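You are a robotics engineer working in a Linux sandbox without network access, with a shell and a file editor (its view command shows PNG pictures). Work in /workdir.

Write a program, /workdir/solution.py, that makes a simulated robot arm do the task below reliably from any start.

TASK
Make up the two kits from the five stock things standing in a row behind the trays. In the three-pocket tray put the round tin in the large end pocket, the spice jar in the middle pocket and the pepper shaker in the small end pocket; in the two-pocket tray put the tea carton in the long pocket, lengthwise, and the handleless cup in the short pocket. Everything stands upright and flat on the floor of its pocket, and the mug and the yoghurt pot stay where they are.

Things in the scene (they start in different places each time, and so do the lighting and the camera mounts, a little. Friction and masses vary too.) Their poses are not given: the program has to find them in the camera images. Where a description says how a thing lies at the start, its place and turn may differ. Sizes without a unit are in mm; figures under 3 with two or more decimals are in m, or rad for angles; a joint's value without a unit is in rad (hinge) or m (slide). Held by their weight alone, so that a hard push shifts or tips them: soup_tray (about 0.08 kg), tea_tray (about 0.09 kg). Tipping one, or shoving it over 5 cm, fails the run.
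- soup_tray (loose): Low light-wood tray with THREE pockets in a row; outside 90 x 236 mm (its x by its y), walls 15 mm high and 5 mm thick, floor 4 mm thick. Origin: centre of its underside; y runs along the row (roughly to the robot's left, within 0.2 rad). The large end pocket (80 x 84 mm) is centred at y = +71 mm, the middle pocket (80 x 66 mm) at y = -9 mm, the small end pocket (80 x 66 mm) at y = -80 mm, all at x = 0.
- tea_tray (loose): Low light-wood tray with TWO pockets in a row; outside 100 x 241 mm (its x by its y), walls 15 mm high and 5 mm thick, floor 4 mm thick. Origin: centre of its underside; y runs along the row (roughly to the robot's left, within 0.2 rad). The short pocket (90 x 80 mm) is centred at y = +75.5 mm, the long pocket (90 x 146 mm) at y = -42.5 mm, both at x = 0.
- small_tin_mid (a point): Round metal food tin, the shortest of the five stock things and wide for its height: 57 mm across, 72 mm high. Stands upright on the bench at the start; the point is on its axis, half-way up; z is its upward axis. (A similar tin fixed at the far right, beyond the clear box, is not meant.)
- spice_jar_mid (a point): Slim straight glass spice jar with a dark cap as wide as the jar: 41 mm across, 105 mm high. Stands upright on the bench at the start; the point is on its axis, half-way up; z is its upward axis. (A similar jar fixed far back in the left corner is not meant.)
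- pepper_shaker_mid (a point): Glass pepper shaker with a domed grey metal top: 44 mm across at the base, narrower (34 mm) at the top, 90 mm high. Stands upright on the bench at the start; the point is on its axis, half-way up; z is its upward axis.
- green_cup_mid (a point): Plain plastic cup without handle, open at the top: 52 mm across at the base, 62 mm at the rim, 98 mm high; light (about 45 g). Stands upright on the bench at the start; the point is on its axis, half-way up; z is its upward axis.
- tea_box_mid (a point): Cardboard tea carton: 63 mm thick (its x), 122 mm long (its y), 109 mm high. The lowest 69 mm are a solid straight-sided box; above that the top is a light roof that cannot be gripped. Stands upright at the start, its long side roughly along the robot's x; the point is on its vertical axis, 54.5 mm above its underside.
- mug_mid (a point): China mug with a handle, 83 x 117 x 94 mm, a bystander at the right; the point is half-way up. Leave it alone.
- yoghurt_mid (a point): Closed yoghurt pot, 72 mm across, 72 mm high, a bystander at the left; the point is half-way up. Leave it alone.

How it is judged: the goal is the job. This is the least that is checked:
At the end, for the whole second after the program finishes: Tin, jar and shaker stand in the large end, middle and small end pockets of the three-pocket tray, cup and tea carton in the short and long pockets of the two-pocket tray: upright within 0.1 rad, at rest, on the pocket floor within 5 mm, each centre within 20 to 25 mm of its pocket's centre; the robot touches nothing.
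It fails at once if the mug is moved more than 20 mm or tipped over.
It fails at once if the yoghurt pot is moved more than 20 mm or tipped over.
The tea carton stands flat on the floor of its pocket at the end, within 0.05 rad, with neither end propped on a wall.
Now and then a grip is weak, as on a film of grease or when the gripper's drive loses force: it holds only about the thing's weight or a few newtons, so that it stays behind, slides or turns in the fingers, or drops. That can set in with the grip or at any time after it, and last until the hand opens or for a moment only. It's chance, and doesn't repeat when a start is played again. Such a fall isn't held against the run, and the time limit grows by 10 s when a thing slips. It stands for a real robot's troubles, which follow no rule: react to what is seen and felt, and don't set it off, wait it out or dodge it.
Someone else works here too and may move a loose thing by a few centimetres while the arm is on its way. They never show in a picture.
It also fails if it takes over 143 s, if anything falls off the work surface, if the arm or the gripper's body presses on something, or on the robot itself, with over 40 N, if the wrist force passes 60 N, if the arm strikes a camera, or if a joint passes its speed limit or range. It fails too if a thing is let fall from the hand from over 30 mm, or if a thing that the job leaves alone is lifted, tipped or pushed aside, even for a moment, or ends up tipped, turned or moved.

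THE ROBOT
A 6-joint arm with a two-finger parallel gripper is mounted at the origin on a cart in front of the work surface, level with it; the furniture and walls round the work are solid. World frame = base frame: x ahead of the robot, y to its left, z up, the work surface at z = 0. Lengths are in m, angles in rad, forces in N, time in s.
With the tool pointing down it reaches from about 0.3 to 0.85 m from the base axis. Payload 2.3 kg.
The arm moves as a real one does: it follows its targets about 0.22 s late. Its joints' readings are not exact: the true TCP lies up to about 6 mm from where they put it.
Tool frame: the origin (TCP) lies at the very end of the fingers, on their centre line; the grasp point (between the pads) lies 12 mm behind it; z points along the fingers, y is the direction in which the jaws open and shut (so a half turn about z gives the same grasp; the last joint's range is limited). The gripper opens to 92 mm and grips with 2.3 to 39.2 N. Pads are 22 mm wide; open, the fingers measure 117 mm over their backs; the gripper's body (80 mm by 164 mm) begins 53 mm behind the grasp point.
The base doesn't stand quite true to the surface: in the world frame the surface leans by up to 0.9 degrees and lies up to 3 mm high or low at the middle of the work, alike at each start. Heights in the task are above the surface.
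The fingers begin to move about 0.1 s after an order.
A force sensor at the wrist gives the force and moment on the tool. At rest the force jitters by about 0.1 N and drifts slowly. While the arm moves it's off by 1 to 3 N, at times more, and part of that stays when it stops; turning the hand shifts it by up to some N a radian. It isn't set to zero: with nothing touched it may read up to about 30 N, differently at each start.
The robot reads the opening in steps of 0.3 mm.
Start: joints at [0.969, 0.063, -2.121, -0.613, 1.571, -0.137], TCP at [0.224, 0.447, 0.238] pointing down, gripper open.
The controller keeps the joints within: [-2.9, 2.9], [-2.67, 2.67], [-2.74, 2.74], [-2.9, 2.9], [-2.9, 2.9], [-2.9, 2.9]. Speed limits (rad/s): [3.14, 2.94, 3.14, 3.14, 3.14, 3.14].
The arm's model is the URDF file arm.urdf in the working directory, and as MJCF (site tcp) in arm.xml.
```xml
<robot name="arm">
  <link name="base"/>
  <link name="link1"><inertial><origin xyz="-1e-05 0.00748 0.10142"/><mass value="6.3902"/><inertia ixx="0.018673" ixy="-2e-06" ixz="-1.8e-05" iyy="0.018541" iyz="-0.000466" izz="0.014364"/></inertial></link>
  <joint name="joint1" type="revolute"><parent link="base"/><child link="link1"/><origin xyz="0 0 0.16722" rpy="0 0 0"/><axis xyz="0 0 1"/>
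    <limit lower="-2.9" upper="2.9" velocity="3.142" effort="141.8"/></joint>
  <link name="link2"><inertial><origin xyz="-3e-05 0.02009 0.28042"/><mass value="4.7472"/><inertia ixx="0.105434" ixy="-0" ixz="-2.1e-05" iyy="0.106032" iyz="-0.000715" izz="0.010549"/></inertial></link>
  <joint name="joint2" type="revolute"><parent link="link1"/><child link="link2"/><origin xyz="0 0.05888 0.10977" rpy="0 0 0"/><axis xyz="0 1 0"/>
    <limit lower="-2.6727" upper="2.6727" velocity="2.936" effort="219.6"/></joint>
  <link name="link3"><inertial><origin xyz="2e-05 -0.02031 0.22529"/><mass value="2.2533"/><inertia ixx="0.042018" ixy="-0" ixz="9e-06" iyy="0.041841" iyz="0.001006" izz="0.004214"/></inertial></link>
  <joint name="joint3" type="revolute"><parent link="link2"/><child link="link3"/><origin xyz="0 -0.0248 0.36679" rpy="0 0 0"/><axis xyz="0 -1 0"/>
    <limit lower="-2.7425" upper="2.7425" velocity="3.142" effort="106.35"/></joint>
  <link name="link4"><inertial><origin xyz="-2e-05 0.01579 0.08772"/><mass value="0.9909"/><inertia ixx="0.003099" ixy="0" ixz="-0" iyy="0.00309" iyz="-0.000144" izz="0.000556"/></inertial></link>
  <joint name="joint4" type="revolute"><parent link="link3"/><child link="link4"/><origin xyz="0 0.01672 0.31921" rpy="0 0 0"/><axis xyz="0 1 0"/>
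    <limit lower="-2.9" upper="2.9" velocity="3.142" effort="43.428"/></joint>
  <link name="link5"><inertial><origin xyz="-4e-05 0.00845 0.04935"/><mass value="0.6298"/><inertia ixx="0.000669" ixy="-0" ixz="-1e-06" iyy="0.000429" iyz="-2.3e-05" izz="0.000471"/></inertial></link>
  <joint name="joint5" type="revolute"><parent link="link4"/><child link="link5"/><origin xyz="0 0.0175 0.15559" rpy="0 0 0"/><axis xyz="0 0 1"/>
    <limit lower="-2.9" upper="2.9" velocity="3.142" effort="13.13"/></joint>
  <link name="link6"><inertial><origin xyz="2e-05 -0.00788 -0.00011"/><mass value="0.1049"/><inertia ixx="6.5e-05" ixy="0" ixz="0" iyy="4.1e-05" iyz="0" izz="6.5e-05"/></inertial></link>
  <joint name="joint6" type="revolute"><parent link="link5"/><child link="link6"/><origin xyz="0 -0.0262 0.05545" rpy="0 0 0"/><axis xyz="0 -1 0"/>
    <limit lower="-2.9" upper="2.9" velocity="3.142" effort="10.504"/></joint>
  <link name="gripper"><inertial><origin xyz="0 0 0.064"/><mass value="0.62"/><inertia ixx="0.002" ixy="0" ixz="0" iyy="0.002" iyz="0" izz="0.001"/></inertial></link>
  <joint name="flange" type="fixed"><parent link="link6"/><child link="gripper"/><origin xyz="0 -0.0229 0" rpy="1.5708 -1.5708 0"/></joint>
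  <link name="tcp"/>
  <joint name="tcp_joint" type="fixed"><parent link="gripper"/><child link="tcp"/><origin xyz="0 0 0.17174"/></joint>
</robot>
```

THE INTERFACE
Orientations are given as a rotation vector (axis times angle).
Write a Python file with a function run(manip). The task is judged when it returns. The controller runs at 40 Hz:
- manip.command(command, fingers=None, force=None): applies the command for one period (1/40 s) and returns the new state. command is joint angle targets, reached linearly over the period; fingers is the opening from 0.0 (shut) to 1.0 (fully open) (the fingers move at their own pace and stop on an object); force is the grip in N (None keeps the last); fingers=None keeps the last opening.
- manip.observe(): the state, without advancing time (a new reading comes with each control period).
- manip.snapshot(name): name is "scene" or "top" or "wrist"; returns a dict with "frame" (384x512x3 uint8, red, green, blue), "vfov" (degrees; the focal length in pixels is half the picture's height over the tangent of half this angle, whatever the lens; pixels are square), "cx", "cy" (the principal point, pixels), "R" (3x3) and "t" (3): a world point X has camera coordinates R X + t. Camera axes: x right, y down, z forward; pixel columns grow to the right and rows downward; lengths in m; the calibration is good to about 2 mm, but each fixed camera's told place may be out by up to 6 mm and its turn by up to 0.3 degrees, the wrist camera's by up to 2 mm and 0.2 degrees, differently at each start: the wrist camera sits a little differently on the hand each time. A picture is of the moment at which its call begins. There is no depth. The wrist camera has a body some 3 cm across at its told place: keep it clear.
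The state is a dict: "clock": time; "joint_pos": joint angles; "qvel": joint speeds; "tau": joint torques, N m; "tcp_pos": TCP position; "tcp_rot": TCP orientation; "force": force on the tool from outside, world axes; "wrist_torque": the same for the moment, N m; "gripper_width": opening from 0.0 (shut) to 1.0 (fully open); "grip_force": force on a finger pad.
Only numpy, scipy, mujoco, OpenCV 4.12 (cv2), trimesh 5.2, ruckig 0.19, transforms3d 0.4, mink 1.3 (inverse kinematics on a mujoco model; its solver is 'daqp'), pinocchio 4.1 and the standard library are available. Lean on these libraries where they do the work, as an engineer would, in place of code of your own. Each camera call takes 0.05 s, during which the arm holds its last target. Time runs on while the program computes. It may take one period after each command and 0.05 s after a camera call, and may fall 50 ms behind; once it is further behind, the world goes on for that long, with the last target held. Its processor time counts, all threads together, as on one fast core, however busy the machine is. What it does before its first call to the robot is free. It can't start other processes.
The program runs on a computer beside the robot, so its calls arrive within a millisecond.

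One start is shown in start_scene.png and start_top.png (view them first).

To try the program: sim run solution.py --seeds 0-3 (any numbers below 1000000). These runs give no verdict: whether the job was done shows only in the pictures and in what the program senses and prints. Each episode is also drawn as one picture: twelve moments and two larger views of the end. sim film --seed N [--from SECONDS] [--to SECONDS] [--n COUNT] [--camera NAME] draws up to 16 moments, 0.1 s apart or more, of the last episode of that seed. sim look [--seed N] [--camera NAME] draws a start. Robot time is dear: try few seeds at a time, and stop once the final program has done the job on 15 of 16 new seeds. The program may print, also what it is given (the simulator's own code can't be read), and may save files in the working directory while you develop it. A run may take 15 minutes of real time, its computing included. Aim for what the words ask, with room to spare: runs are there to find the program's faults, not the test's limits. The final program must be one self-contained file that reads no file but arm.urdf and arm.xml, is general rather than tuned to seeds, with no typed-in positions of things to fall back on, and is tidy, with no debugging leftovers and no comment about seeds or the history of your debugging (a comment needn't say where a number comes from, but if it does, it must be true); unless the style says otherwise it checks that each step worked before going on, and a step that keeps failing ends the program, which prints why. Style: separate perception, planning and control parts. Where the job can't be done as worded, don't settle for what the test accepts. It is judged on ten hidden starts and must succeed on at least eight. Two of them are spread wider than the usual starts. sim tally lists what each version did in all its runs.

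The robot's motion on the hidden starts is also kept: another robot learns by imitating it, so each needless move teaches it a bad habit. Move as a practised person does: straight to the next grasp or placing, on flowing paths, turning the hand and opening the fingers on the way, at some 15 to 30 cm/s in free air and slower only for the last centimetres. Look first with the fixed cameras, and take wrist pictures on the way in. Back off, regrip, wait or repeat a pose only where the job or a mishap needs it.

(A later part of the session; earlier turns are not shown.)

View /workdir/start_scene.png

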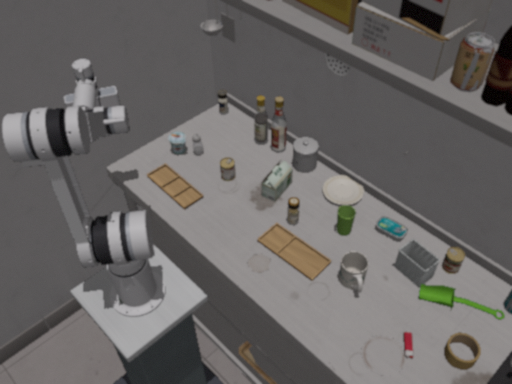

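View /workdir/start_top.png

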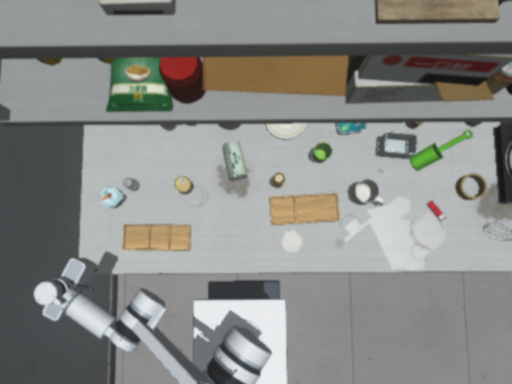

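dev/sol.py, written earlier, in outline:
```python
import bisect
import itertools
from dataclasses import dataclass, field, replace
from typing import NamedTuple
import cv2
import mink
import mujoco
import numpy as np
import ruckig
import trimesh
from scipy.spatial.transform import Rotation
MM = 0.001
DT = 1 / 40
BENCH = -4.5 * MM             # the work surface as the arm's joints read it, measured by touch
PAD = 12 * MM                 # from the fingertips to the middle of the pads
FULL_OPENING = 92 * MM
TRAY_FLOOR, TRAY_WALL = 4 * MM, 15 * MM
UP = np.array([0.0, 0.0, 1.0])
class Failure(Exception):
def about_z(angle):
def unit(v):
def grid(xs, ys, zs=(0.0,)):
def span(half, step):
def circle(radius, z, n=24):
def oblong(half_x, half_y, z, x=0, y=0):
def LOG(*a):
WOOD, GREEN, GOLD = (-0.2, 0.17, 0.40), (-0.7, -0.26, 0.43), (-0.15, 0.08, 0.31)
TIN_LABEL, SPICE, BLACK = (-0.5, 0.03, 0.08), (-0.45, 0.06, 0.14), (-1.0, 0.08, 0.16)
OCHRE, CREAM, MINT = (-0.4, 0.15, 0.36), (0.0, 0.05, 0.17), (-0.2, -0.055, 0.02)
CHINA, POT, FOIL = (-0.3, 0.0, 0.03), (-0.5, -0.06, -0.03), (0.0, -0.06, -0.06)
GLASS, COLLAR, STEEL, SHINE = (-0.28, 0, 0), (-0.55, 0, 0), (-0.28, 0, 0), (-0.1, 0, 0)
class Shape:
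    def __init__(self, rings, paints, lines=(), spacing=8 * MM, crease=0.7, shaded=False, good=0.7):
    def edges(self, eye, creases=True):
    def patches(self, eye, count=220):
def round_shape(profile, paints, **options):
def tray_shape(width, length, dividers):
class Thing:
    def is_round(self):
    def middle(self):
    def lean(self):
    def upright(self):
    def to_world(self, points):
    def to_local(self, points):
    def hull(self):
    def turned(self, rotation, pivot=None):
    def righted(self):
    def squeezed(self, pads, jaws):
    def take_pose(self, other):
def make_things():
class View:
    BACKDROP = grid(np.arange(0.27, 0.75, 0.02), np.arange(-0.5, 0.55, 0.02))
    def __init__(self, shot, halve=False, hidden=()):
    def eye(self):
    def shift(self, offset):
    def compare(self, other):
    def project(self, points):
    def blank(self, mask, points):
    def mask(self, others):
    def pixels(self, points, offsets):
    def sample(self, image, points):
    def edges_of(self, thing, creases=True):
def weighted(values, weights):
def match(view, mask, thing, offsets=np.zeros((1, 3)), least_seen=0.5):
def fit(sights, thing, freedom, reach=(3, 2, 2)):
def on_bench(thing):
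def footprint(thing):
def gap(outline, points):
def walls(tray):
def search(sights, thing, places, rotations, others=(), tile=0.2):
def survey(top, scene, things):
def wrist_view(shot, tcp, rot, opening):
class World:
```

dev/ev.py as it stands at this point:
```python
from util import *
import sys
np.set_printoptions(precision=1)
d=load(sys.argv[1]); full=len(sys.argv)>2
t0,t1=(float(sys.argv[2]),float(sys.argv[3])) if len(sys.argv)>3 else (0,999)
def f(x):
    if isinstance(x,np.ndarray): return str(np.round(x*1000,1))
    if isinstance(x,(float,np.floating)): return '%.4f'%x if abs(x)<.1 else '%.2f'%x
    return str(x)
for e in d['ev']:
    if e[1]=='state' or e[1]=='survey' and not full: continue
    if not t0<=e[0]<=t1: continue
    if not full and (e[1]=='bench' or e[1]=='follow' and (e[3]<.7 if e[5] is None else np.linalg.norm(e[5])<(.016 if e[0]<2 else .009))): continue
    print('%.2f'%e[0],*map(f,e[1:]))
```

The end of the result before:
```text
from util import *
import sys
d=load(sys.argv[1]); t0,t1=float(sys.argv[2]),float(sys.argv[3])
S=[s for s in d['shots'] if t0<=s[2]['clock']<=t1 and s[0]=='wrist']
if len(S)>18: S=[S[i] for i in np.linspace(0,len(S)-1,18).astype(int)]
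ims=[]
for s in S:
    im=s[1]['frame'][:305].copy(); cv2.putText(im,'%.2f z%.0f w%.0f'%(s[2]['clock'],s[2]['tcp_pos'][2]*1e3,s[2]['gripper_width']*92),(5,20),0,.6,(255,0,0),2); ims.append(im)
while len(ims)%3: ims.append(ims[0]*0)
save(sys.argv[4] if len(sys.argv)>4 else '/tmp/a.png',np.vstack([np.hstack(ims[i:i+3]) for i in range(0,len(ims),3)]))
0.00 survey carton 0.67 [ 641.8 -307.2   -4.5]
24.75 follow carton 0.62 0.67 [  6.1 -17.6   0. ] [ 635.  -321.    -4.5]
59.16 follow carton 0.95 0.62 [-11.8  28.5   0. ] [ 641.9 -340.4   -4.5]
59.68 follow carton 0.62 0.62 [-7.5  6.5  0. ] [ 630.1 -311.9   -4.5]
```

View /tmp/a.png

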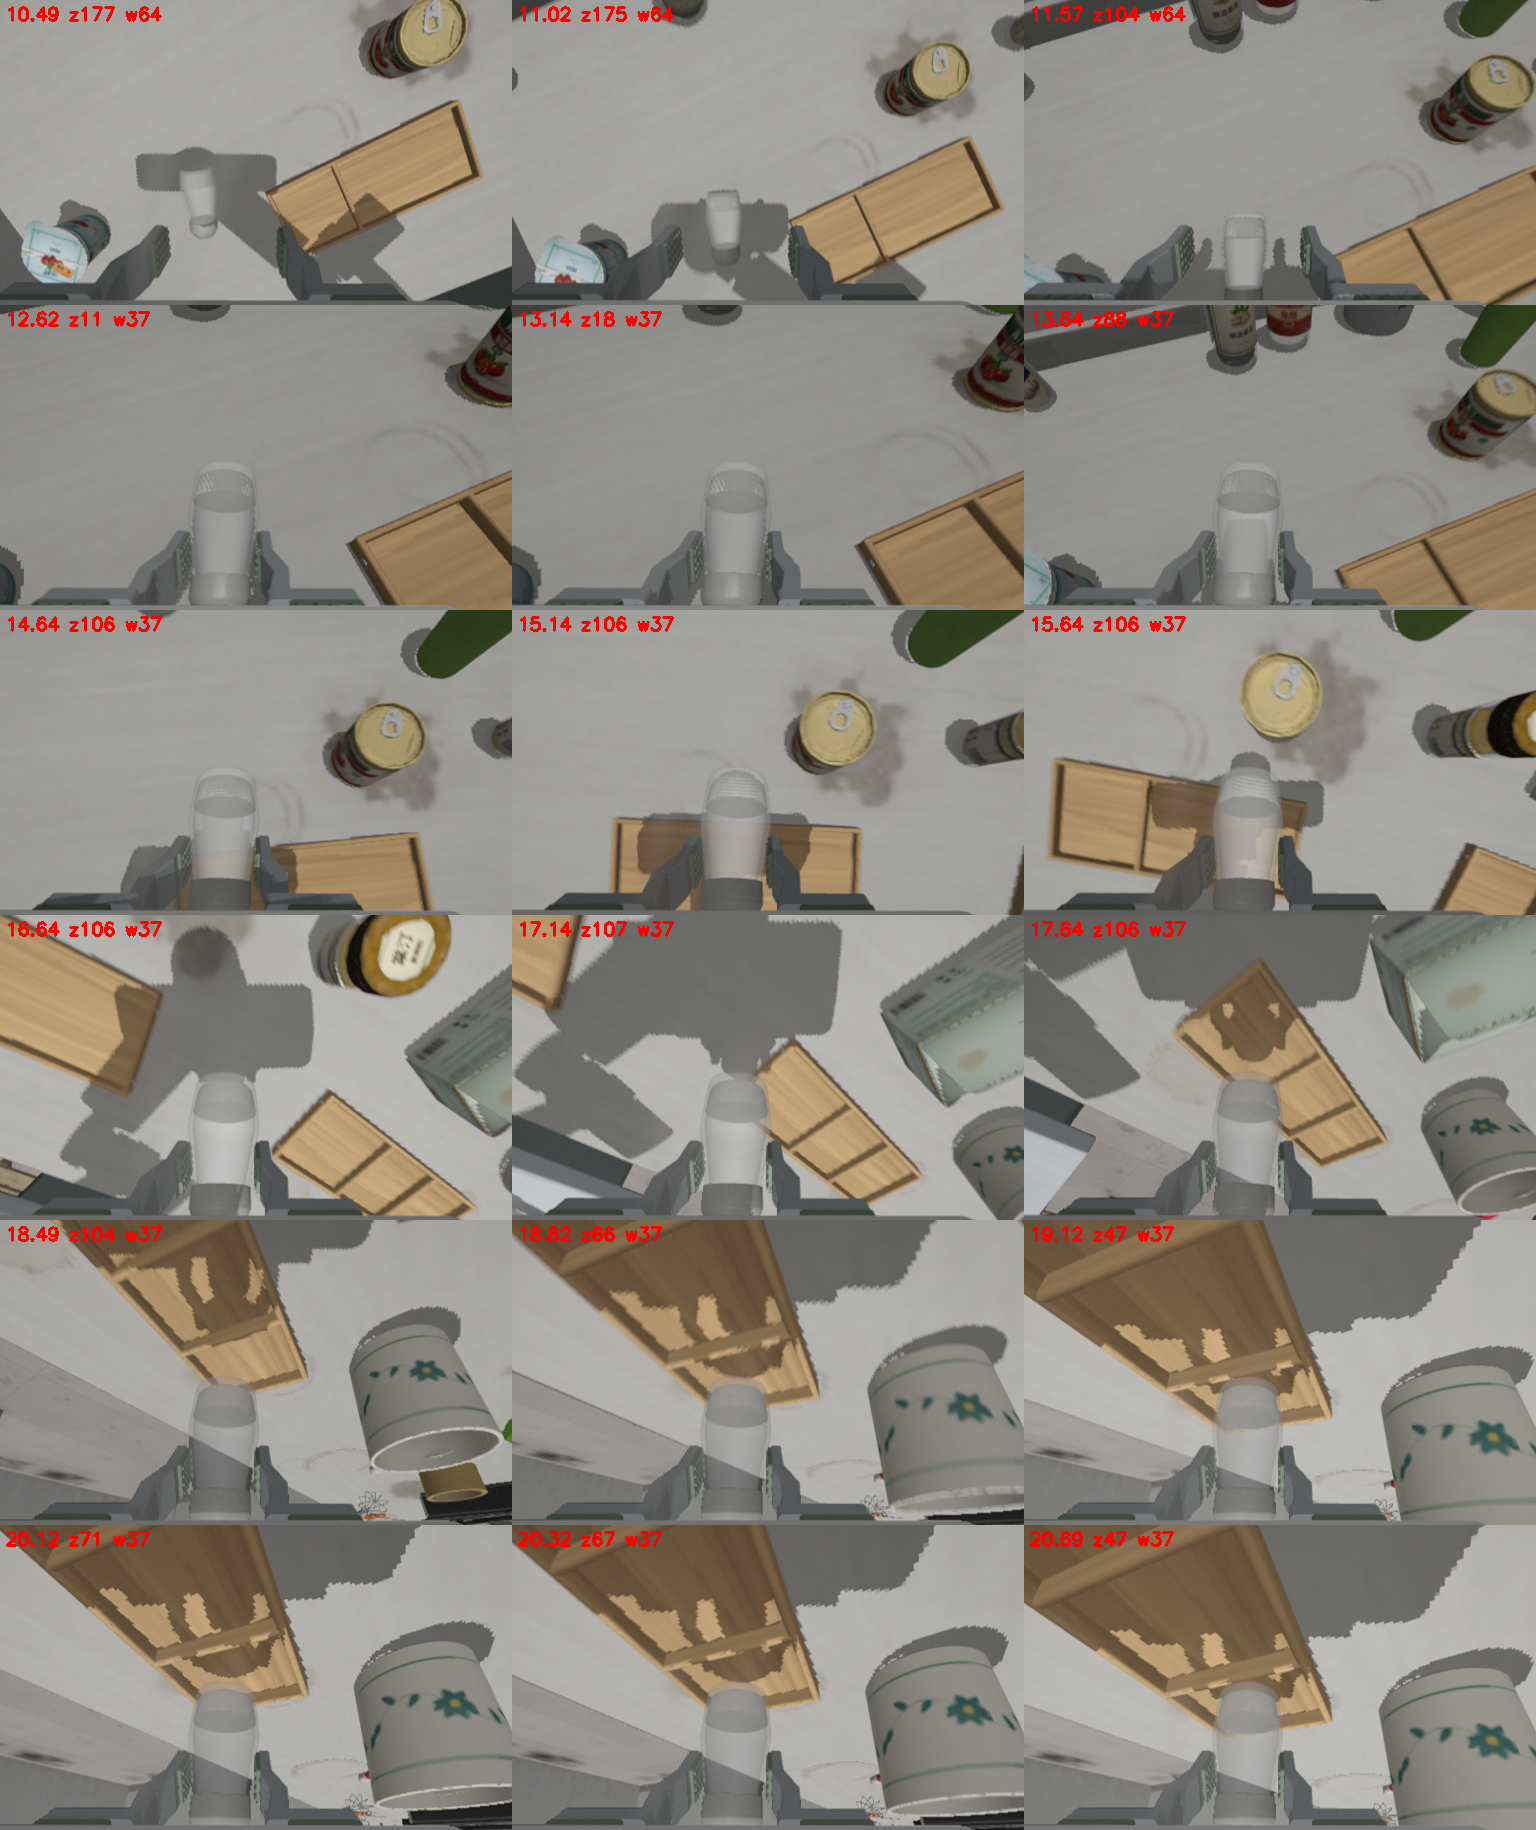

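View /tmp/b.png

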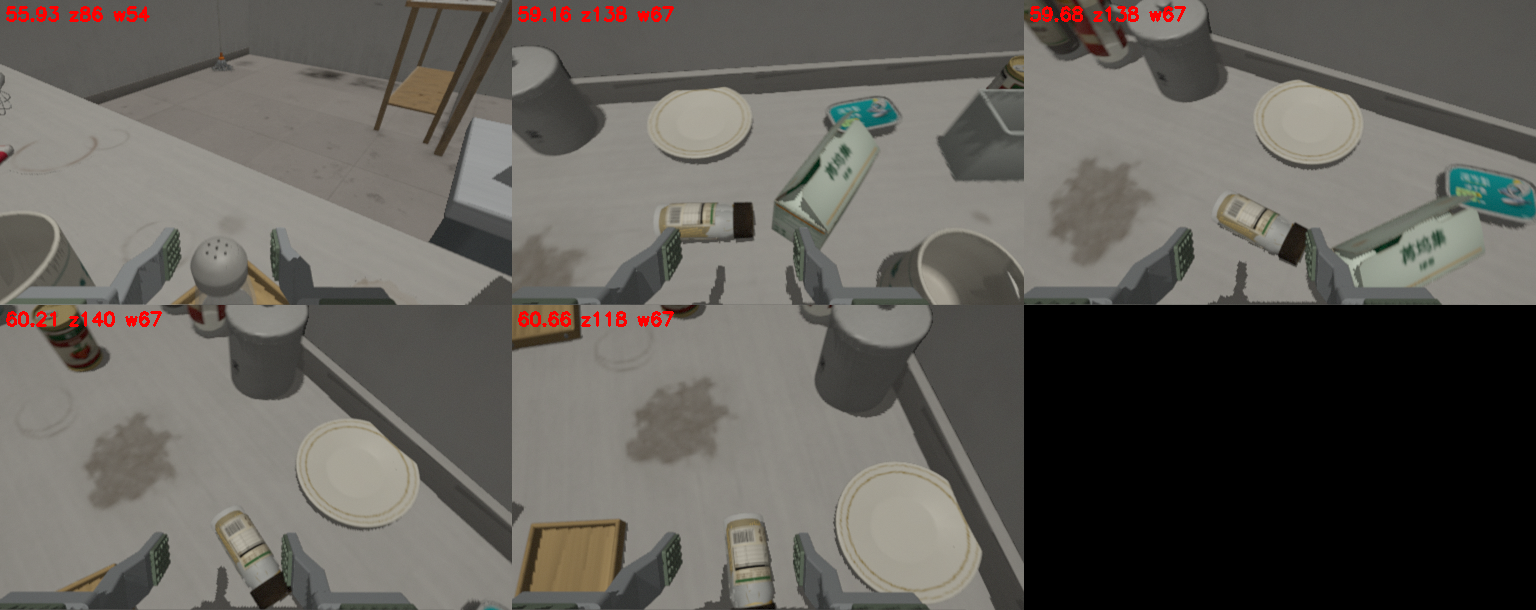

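```bash
cd /workdir/dev && export OPENBLAS_NUM_THREADS=1; cat util.py | head -40; cat replay.py | head -60; cat t3.py
```

```text
import cv2,numpy as np,pickle
np.set_printoptions(precision=4,suppress=True,linewidth=160)
def load(n): return pickle.load(open(f'/workdir/data/{n}.pkl','rb'))
def K(c): return 192/np.tan(np.radians(c['vfov'])/2)
def proj(c,X):
    Y=np.asarray(X)@np.array(c['R']).T+c['t']; f=K(c)
    return np.stack([f*Y[...,0]/Y[...,2]+c['cx'],f*Y[...,1]/Y[...,2]+c['cy']],-1)
def pos(c): return -np.array(c['R']).T@c['t']
def ray(c,u,v):
    f=K(c); return np.array(c['R']).T@np.array([(u-c['cx'])/f,(v-c['cy'])/f,1])
def hit(c,u,v,z=0):
    o=pos(c);d=ray(c,u,v);return o+d*(z-o[2])/d[2]
def ortho(c,z=0,x=(0.2,1.0),y=(-0.8,0.65),s=0.001):
    xs=np.arange(x[1],x[0],-s); ys=np.arange(y[1],y[0],-s)
    X=np.stack(list(np.meshgrid(xs,ys,indexing='ij'))+[np.full((len(xs),len(ys)),z)],-1)
    p=proj(c,X).astype(np.float32)
    return cv2.remap(c['frame'],p[...,0],p[...,1],cv2.INTER_CUBIC)
def save(n,im): cv2.imwrite(n,np.ascontiguousarray(im[...,::-1]))
# replays the wrist pictures of a run through World.update
from util import *
import sol,sys,time
from sol import *
def wv(s): return wrist_view(s[1],s[2]['tcp_pos'],Rotation.from_rotvec(s[2]['tcp_rot']).as_matrix(),s[2]['gripper_width']*.092)
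if __name__=='__main__':
  for name,T in [('r_0',36),('r_1',34),('r_2',26),('r_3',42)]:
    d=load(name); th=make_things(); survey(View(d['shots'][0][1]),View(d['shots'][1][1]),th); w=World(th); ev=[]; sol.LOG=lambda *a: ev.append(a)
    E=[e for e in d['ev'] if e[1] in('grip','touch')]; tr={t.name:[] for t in w.trays}; hold=None; tm=[]
    for s in d['shots'][2:]:
        c=s[2]['clock']; R=Rotation.from_rotvec(s[2]['tcp_rot']).as_matrix(); p=s[2]['tcp_pos']
        if c>T: break
        if w.held: hold.apply(w.held,p,R)
        while E and E[0][0]<=c+1e-6 and (E[0][1]=='grip' or E[0][0]<c-.1):
            e=E.pop(0)
            if e[1]=='grip': w.held=th[e[2]]; hold=Hold.of(w.held,p,R)
            elif w.held: w.held.take_pose(last); w.rest(w.held); w.held=None
        if w.held: last=replace(w.held)
        ev.clear(); t0=time.process_time(); w.update(wv(s)); tm.append(time.process_time()-t0)
        for e in ev:
            if e[0]=='follow':
                if e[1] in tr and e[3]>.5: tr[e[1]].append((e[5]+e[4])[:2]*1e3)
                if e[4] is None and e[2]>.7 or e[4] is not None and np.linalg.norm(e[4])>.006: print('  %.2f'%c,e[1],'%.2f %.2f'%(e[2],e[3]),e[4] if e[4] is None else (e[4]*1e3).round(1))
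    print(name,'ms',np.mean(tm),np.max(tm),[(k,len(v),np.std(v,0).round(1),np.ptp(v,axis=0).round(1)) for k,v in tr.items()])
from util import *
from sol import *
import time,sys
def draw(im,v,th,s,col=(255,0,0)):
    for u in v.project(v.edges_of(th)[0]): cv2.circle(im,tuple((((u*s+(s-1)/2))*16).round().astype(int)),16,col,-1,cv2.LINE_AA,4)
COL=dict(tin=(255,255,0),jar=(0,0,255),shaker=(255,0,255),cup=(0,255,0),yoghurt=(255,128,0),mug=(0,0,0)); COL['tea tray']=(0,255,255)
if __name__=='__main__':
  ims=[]; a0,a1=int(sys.argv[1]),int(sys.argv[2])
  for i in range(a0,a1):
    d=load(f's_{i}'); th=make_things(); t0=time.process_time(); T,S=View(d['top']),View(d['scene']); survey(T,S,th); dt=time.process_time()-t0
    s=th['shaker']; o=[t for t in th.values() if t is not s]; sights=[(v,v.mask(o)) for v in(T,S)]
    pl=grid(np.arange(.3,.76,.005),np.arange(-.62,.56,.005),[.045]); pl=pl[np.linalg.norm(pl-s.middle,axis=1)>.04]
    s2=search(sights,s,pl,[np.eye(3)],o)
    print(i,'%.2fs'%dt,' '.join('%s %.2f'%(t.name,t.score) for t in th.values()),'2nd %.2f'%s2[0],s2[1].pos[:2],s.pos[:2])
    a=cv2.resize(d['top']['frame'],None,fx=1.5,fy=1.5,interpolation=cv2.INTER_CUBIC)
    for t in th.values(): draw(a,T,t,1.5,COL.get(t.name,(255,0,0)))
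    ims.append(a[150:405,105:645]); cv2.putText(ims[-1],str(i),(5,20),0,.7,(255,255,0),2)
  save('/tmp/a.png',np.vstack([np.hstack(ims[i*3:i*3+3]) for i in range(len(ims)//3)]))
```

```bash
cd /workdir/dev && export OPENBLAS_NUM_THREADS=1; cat > ov.py <<'E'
# overlay of logged state (before: red, after follow: green) for one thing
from util import *
from sol import *
from replay import wv
from t3 import draw
import sys
name=sys.argv[1]; ims=[]
for run in sys.argv[2:]:
    d=load(run); th=make_things()[name]
    st={round(e[0],3):e for e in d['ev'] if e[1]=='state'}; keys=sorted(st)
    for e in d['ev']:
        if e[1]=='follow' and e[2]==name and e[5] is not None:
            s=min((s for s in d['shots'] if s[0]=='wrist'),key=lambda s:abs(s[2]['clock']-e[0]-.01)); v=wv(s); k=keys.index(round(e[0],3))
            im=s[1]['frame'][:305].copy()
            th.pos,th.rot=st[keys[k]][2][name]; draw(im,v,th,2,(255,0,0))
            if k+1<len(keys): th.pos,th.rot=st[keys[k+1]][2][name]; draw(im,v,th,2,(0,255,0))
            cv2.putText(im,'%s %.2f in%.2f sc%.2f'%(run,e[0],e[3],e[4]),(5,20),0,.6,(255,0,0),2); ims.append(im)
ims=ims[:18]
while len(ims)%3: ims.append(ims[0]*0)
save('/tmp/a.png',np.vstack([np.hstack(ims[i:i+3]) for i in range(0,len(ims),3)]))
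E
python ov.py carton t_18 r_10 r_11 r_12; for i in $(seq 4 17); do echo == $i; python ev.py r_$i 0 60 | grep "survey carton\|follow carton" | cut -c1-100; done
```

View /tmp/a.png

```text
== 4
0.00 survey carton 0.63 [599.4 219.1  -4.5]
1.57 follow carton 0.75 0.82 [-0.5  1.9  0. ] [602.9 213.6  -4.5]
8.32 follow carton 1.00 0.71 [-1.9 -0.7  0. ] [602.4 215.5  -4.5]
16.20 follow carton 0.58 0.74 [1.8 2.4 0. ] [600.5 214.8  -4.5]
16.62 follow carton 1.00 0.68 [ 1.1 -2.1  0. ] [602.3 217.2  -4.5]
17.15 follow carton 0.76 0.66 [2.8 0.3 0. ] [603.4 215.1  -4.5]
22.15 follow carton 0.83 0.73 [-0.3 -0.2  0. ] [ 421.  -129.3   -0.5]
22.68 follow carton 0.81 0.76 [0.  0.1 0. ] [ 420.7 -129.4   -0.5]
22.98 follow carton 1.00 0.63 [ 2.4 -0.1 -0. ] [ 420.8 -129.4   -0.5]
24.98 follow carton 0.99 0.68 [-0.9  0.5  0. ] [ 423.2 -129.4   -0.5]
25.48 follow carton 0.69 0.76 [-0.5  1.5 -0. ] [ 422.3 -128.9   -0.5]
25.73 follow carton 0.62 0.73 [-0.3 -0.7  0. ] [ 421.9 -127.4   -0.5]
26.80 follow carton 0.48 0.61 [-0.4  0.   0. ] [ 421.6 -128.1   -0.5]
27.68 follow carton 0.62 0.62 [-0.4  0.   0. ] [ 421.3 -128.1   -0.5]
28.20 follow carton 1.00 0.78 [ 0.3 -1.1  0. ] [ 420.9 -128.1   -0.5]
28.85 follow carton 0.75 0.66 [ 0.9 -0.   0. ] [ 421.2 -129.2   -0.5]
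31.46 follow carton 0.96 0.66 [-0.5  0.5  0. ] [ 422.1 -129.2   -0.5]
== 5
0.00 survey carton 0.65 [617.4 -87.7  -4.5]
9.57 follow carton 0.81 0.71 [-0.2  5.5  0. ] [615.6 -91.2  -4.5]
11.68 follow carton 0.65 0.58 [-0.2  0.2  0. ] [615.4 -85.7  -4.5]
12.16 follow carton 1.00 0.69 [0.8 0.2 0. ] [615.2 -85.5  -4.5]
12.66 follow carton 0.57 0.68 [-2.5 -1.8  0. ] [616.  -85.3  -4.5]
12.88 follow carton 0.45 0.73 [ 1.4  0.2 -0. ] [613.4 -87.1  -4.5]
15.38 follow carton 0.78 0.65 [-0.3  0.6  0. ] [614.8 -86.9  -4.5]
18.68 follow carton 0.57 0.71 [-4.6  0.1  0. ] [614.6 -86.4  -4.5]
20.93 follow carton 0.86 0.72 [ 1.3 -0.8  0. ] [609.9 -86.3  -4.5]
23.91 follow carton 1.00 0.65 [2.2 0.2 0. ] [611.2 -87.1  -4.5]
24.28 follow carton 0.72 0.69 [-0.3 -0.8  0. ] [613.4 -87.   -4.5]
26.26 follow carton 0.53 0.77 [-0.5 -0.5  0. ] [613.2 -87.8  -4.5]
26.78 follow carton 1.00 0.64 [ 1.3  0.3 -0. ] [612.7 -88.3  -4.5]
27.13 follow carton 1.00 0.64 [1.5 1.  0. ] [614.  -88.   -4.5]
27.66 follow carton 0.75 0.59 [2.2 2.6 0. ] [615.5 -87.   -4.5]
33.18 follow carton 1.00 0.68 [ 0.5 -0.5  0. ] [356.7 252.   -0.5]
== 6
0.00 survey carton 0.67 [ 643.7 -304.1   -4.5]
23.45 follow carton 0.87 0.78 [-2.6  9.3  0. ] [ 637.1 -312.2   -4.5]
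23.98 follow carton 0.72 0.65 [-0.7 -1.8  0. ] [ 634.5 -302.9   -4.5]
28.48 follow carton 0.80 0.70 [-0.1  0.4 -0. ] [ 438.4 -155.7   -0.5]
29.00 follow carton 0.87 0.59 [-0.6  0.5  0. ] [ 438.3 -155.3   -0.5]
29.43 follow carton 0.49 0.75 [-0.6 -0.1 -0. ] [ 437.7 -154.8   -0.5]
== 7
0.00 survey carton 0.56 [634.5 -54.6  -4.5]
11.88 follow carton 1.00 0.63 [-0.   0.3 -0. ] [629.5 -61.2  -4.5]
12.38 follow carton 0.58 0.61 [-0.1  5.9  0. ] [629.4 -60.9  -4.5]
16.30 follow carton 0.49 0.79 [-0.7 -3.6  0. ] [629.3 -55.   -4.5]
18.25 follow carton 0.46 0.81 [-0.1 -1.3 -0. ] [628.6 -58.6  -4.5]
27.62 follow carton 0.86 0.65 [ 0.1 -1.7  0. ] [628.5 -59.9  -4.5]
28.15 follow carton 0.72 0.69 [ 0.3  0.8 -0. ] [628.6 -61.5  -4.5]
33.38 follow carton 1.00 0.68 [-0.8 -0.  -0. ] [442.9  85.9  -0.5]
== 8
0.00 survey carton 0.65 [624.4 152.2  -4.5]
2.00 follow carton 0.96 0.69 [-2.2 -0.1  0. ] [615.8 146.2  -4.5]
2.52 follow carton 1.00 0.83 [0.4 1.7 0. ] [613.5 146.1  -4.5]
2.85 follow carton 1.00 0.75 [2.2 0.7 0. ] [614.  147.8  -4.5]
3.35 follow carton 0.72 0.69 [0.  0.9 0. ] [616.1 148.4  -4.5]
8.60 follow carton 0.80 0.68 [1.8 0.2 0. ] [ 486.8 -236.3   -0.5]
9.12 follow carton 0.97 0.84 [ 0.2 -0.6  0. ] [ 488.6 -236.    -0.5]
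9.53 follow carton 1.00 0.68 [ 1.4  2.6 -0. ] [ 488.8 -236.7   -0.5]
11.53 follow carton 0.61 0.63 [-2.8 -0.3  0. ] [ 490.2 -234.    -0.5]
12.00 follow carton 0.74 0.81 [ 0.7 -0.7  0. ] [ 487.3 -234.4   -0.5]
13.07 follow carton 0.48 0.74 [0.2 0.6 0. ] [ 488.1 -235.1   -0.5]
13.95 follow carton 0.61 0.78 [-0.6 -0.2  0. ] [ 488.3 -234.5   -0.5]
14.57 follow carton 1.00 0.68 [ 0.4 -0.7  0. ] [ 487.7 -234.7   -0.5]
16.73 follow carton 0.68 0.78 [-0.3  0.8  0. ] [ 488.2 -235.4   -0.5]
17.23 follow carton 0.46 0.73 [-2.  -0.4 -0. ] [ 487.9 -234.5   -0.5]
== 9
0.00 survey carton 0.61 [561.5 386.8  -4.5]
1.39 follow carton 0.80 0.73 [-1.8 -6.2  0. ] [555.1 373.1  -4.5]
1.92 follow carton 0.87 0.71 [-1.4  0.1  0. ] [553.3 366.9  -4.5]
2.19 follow carton 1.00 0.74 [ 0.7 -0.1  0. ] [551.9 367.   -4.5]
2.69 follow carton 0.74 0.66 [-0.5  1.3  0. ] [552.6 366.9  -4.5]
7.14 follow carton 0.80 0.75 [-0.3  0.2  0. ] [458.8 117.   -0.5]
7.79 follow carton 0.61 0.61 [2.  0.1 0. ] [458.5 117.2  -0.5]
16.30 follow carton 0.58 0.62 [-1.5  2.2 -0. ] [460.5 117.3  -0.5]
16.80 follow carton 0.80 0.76 [-0.4 -0.5  0. ] [459.  119.5  -0.5]
17.30 follow carton 0.63 0.77 [-0.4 -1.4  0. ] [458.6 119.1  -0.5]
18.00 follow carton 0.93 0.71 [ 0.6 -0.7  0. ] [458.1 117.7  -0.5]
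19.85 follow carton 0.81 0.73 [-0.2 -0.1  0. ] [458.7 117.   -0.5]
20.38 follow carton 0.60 0.66 [ 1.8 -0.1  0. ] [458.6 116.9  -0.5]
26.25 follow carton 0.61 0.69 [0.1 0.3 0. ] [460.4 116.8  -0.5]
== 10
0.00 survey carton 0.63 [542.6  80.5  -4.5]
11.35 follow carton 0.82 0.60 [-0.6 -0.5  0. ] [531.5  68.8  -4.5]
11.70 follow carton 0.96 0.65 [ 0.1 -0.1  0. ] [531.2  68.5  -4.5]
12.25 follow carton 0.72 0.62 [-0.1 -1.5  0. ] [531.1  68.9  -4.5]
16.88 follow carton 0.81 0.66 [ 0.8 -0.2  0. ] [ 444.4 -189.7   -0.5]
17.43 follow carton 0.77 0.75 [ 0.1 -1.   0. ] [ 445.2 -189.8   -0.5]
17.98 follow carton 0.85 0.66 [ 2.7 -0.1 -0. ] [ 445.3 -190.9   -0.5]
19.05 follow carton 0.59 0.70 [-2.2  0.3  0. ] [ 448.1 -191.    -0.5]
19.55 follow carton 1.00 0.72 [ 1.9 -0.2  0. ] [ 445.9 -190.7   -0.5]
26.82 follow carton 0.73 0.72 [-2.8  0.6  0. ] [ 447.8 -190.9   -0.5]
27.80 follow carton 0.54 0.62 [ 0.2 -0.2  0. ] [ 444.9 -190.3   -0.5]
28.68 follow carton 0.76 0.60 [ 0.6 -0.1  0. ] [ 445.2 -190.6   -0.5]
29.20 follow carton 1.00 0.68 [-0.3 -1.   0. ] [ 445.8 -190.7   -0.5]
29.77 follow carton 0.98 0.74 [2.1 0.4 0. ] [ 445.5 -191.7   -0.5]
31.99 follow carton 0.80 0.65 [ 0.3 -0.2  0. ] [ 447.6 -191.3   -0.5]
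32.49 follow carton 0.81 0.75 [-0.7  0.7  0. ] [ 447.8 -191.5   -0.5]
== 11
0.00 survey carton 0.59 [535.9 244.5  -4.5]
2.08 follow carton 1.00 0.69 [ 6.  -9.1 -0. ] [535.9 244.5  -4.5]
2.60 follow carton 0.63 0.74 [-4.7  6.4  0. ] [546.5 229.2  -4.5]
6.40 follow carton 0.67 0.67 [-2.3  6.4  0. ] [541.8 235.6  -4.5]
6.92 follow carton 0.51 0.71 [-0.4 -0.1 -0. ] [539.5 242.   -4.5]
9.38 follow carton 1.00 0.81 [ 2.1 -1.7  0. ] [539.  241.9  -4.5]
9.60 follow carton 1.00 0.79 [ 1.6 -0.2  0. ] [541.2 240.2  -4.5]
10.15 follow carton 0.72 0.65 [-2.9  0.8  0. ] [542.8 240.   -4.5]
15.07 follow carton 0.80 0.71 [0.4 0.2 0. ] [ 422.9 -107.1   -0.5]
15.60 follow carton 0.90 0.70 [ 1.1  0.1 -0. ] [ 423.3 -106.8   -0.5]
15.88 follow carton 1.00 0.68 [-0.2  0.2  0. ] [ 424.3 -106.7   -0.5]
16.07 follow carton 0.47 0.80 [-3.6  0.7  0. ] [ 424.1 -106.5   -0.5]
18.48 follow carton 0.64 0.49 [1.  1.2 0. ] [ 420.5 -105.8   -0.5]
28.85 follow carton 0.99 0.65 [ 2.7 -1.7 -0. ] [ 421.5 -104.6   -0.5]
== 12
0.00 survey carton 0.61 [623.2 152.5  -4.5]
1.98 follow carton 0.87 0.79 [-3.6 -3.5  0. ] [616.9 149.1  -4.5]
2.50 follow carton 1.00 0.76 [0.  0.9 0. ] [613.3 145.7  -4.5]
2.83 follow carton 1.00 0.71 [0.6 0.4 0. ] [613.3 146.6  -4.5]
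3.33 follow carton 0.93 0.59 [ 2.1  0.5 -0. ] [614.  147.   -4.5]
4.38 follow carton 0.80 0.57 [0.  0.4 0. ] [616.  147.5  -4.5]
4.85 follow carton 0.88 0.61 [-0.3  0.1  0. ] [616.1 147.9  -4.5]
16.60 follow carton 1.00 0.72 [ 0.3 -2.1  0. ] [615.7 148.   -4.5]
17.15 follow carton 0.72 0.65 [-0.1  1.2  0. ] [616.  145.9  -4.5]
22.05 follow carton 0.81 0.69 [-0.6 -0.4  0. ] [335.7 236.4  -0.5]
22.57 follow carton 0.79 0.59 [ 0.2  2.8 -0. ] [335.1 236.   -0.5]
== 13
0.00 survey carton 0.55 [668.8 216.7  -4.5]
2.00 follow carton 0.72 0.71 [-5.8 -2.3  0. ] [661.8 208.5  -4.5]
2.52 follow carton 0.55 0.76 [0.5 0.9 0. ] [656.  206.2  -4.5]
21.95 follow carton 0.57 0.66 [-0.7 -0.4  0. ] [656.5 207.1  -4.5]
22.45 follow carton 0.63 0.61 [-0.8 -0.1  0. ] [655.8 206.7  -4.5]
25.25 follow carton 0.81 0.65 [-0.6 -5.8  0. ] [655.  206.6  -4.5]
25.48 follow carton 1.00 0.66 [2.5 0.7 0. ] [654.4 200.8  -4.5]
26.02 follow carton 0.72 0.59 [0.  0.9 0. ] [656.9 201.5  -4.5]
31.10 follow carton 1.00 0.69 [ 0.3 -1.   0. ] [484.9 184.2  -0.5]
== 14
0.00 survey carton 0.61 [543.3 116.4  -4.5]
4.83 follow carton 0.82 0.44 [-2.8 -9.2  0. ] [540.5 105.2  -4.5]
5.30 follow carton 0.52 0.68 [-0.4  3.1  0. ] [537.7  96.   -4.5]
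8.12 follow carton 0.97 0.62 [ 3.6 -0.7  0. ] [534.6  98.4  -4.5]
8.40 follow carton 1.00 0.61 [ 1.  -0.4  0. ] [538.2  97.7  -4.5]
8.95 follow carton 0.72 0.58 [0.3 0.6 0. ] [539.2  97.2  -4.5]
13.47 follow carton 0.81 0.71 [-0.1 -0.2  0. ] [372.1 224.3  -0.5]
14.00 follow carton 0.91 0.68 [-0.2  0.2  0. ] [372.  224.2  -0.5]
29.80 follow carton 1.00 0.75 [-0.  -0.6  0. ] [371.9 224.4  -0.5]
30.30 follow carton 0.49 0.64 [ 0.8 -1.   0. ] [371.9 223.8  -0.5]
== 15
0.00 survey carton 0.61 [ 659.7 -133.3   -4.5]
13.91 follow carton 0.72 0.71 [-5.8  3.8  0. ] [ 654.5 -144.4   -4.5]
14.36 follow carton 0.56 0.76 [-0.   4.7  0. ] [ 648.8 -140.6   -4.5]
15.93 follow carton 0.81 0.70 [-1.6  0.3  0. ] [ 648.8 -135.9   -4.5]
18.76 follow carton 0.77 0.72 [ 3.4 -3.5  0. ] [ 647.1 -135.6   -4.5]
19.38 follow carton 0.76 0.57 [1.1 6.  0. ] [ 650.6 -139.1   -4.5]
19.83 follow carton 0.50 0.54 [ 0.5 -0.8  0. ] [ 651.7 -133.1   -4.5]
21.41 follow carton 0.56 0.61 [-3.6  1.1  0. ] [ 652.2 -133.9   -4.5]
24.16 follow carton 0.59 0.65 [ 5.1 -3.  -0. ] [ 648.6 -132.8   -4.5]
24.48 follow carton 1.00 0.59 [2.5 0.9 0. ] [ 653.6 -135.8   -4.5]
25.03 follow carton 0.72 0.69 [-2.3  0.6  0. ] [ 656.2 -134.9   -4.5]
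30.26 follow carton 1.00 0.67 [-2.9 -0.2  0. ] [ 462.  -305.6   -0.5]
== 16
0.00 survey carton 0.65 [581.3 191.3  -4.5]
1.73 follow carton 0.85 0.76 [0.2 1.3 0. ] [576.6 183.5  -4.5]
2.25 follow carton 1.00 0.76 [-0.2  2.2 -0. ] [576.8 184.8  -4.5]
2.52 follow carton 0.99 0.76 [1.9 1.2 0. ] [576.6 187.   -4.5]
3.05 follow carton 0.72 0.64 [-0.4  0.8 -0. ] [578.5 188.1  -4.5]
7.50 follow carton 0.81 0.71 [-0.8 -0.1  0. ] [437.4  29.6  -0.5]
8.20 follow carton 1.00 0.67 [-0.7  1.3  0. ] [436.6  29.6  -0.5]
8.68 follow carton 0.46 0.80 [ 0.6 -0.4 -0. ] [435.9  30.8  -0.5]
10.20 follow carton 0.81 0.55 [-1.7 -0.1  0. ] [436.5  30.4  -0.5]
20.60 follow carton 0.46 0.66 [ 0.4 -0.9  0. ] [434.7  30.3  -0.5]
23.75 follow carton 0.72 0.68 [-0.   1.1  0. ] [435.1  29.4  -0.5]
== 17
0.00 survey carton 0.58 [615.5  44.2  -4.5]
2.48 follow carton 1.00 0.77 [-3.4  0.1 -0. ] [615.3  34.3  -4.5]
3.00 follow carton 1.00 0.66 [0.6 2.3 0. ] [612.   34.4  -4.5]
3.25 follow carton 0.93 0.65 [-0.6  0.7  0. ] [612.5  36.7  -4.5]
5.20 follow carton 0.56 0.63 [1.6 6.7 0. ] [612.   37.4  -4.5]
6.64 follow carton 0.59 0.65 [-0.9 -6.7  0. ] [613.6  44.1  -4.5]
7.32 follow carton 0.72 0.63 [ 0.4 -0.1  0. ] [612.7  37.4  -4.5]
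7.74 follow carton 0.52 0.69 [0.5 6.1 0. ] [613.   37.3  -4.5]
9.57 follow carton 0.45 0.77 [ 1.6 -6.5 -0. ] [613.6  43.3  -4.5]
10.07 follow carton 0.89 0.61 [-0.9  0.   0. ] [615.1  36.8  -4.5]
12.92 follow carton 0.58 0.75 [-1.8 -0.8  0. ] [614.3  36.8  -4.5]
13.24 follow carton 1.00 0.59 [ 0.5 -0.3  0. ] [612.5  36.1  -4.5]
13.79 follow carton 0.72 0.59 [1.3 0.1 0. ] [613.   35.7  -4.5]
18.77 follow carton 0.82 0.77 [ 0.9 -2.9  0. ] [ 446.4 -277.    -0.5]
19.29 follow carton 0.97 0.76 [-0.6 -0.   0. ] [ 447.2 -279.9   -0.5]
29.24 follow carton 0.50 0.78 [-1.2  1.2  0. ] [ 446.7 -279.9   -0.5]
30.29 follow carton 0.48 0.65 [ 0.5  0.3 -0. ] [ 445.5 -278.7   -0.5]
31.17 follow carton 0.60 0.64 [-0.  -0.1  0. ] [ 446.  -278.4   -0.5]
31.69 follow carton 0.74 0.85 [-0.1  1.1  0. ] [ 446.  -278.5   -0.5]
31.97 follow carton 0.61 0.83 [-0.4  0.3  0. ] [ 445.9 -277.4   -0.5]
```

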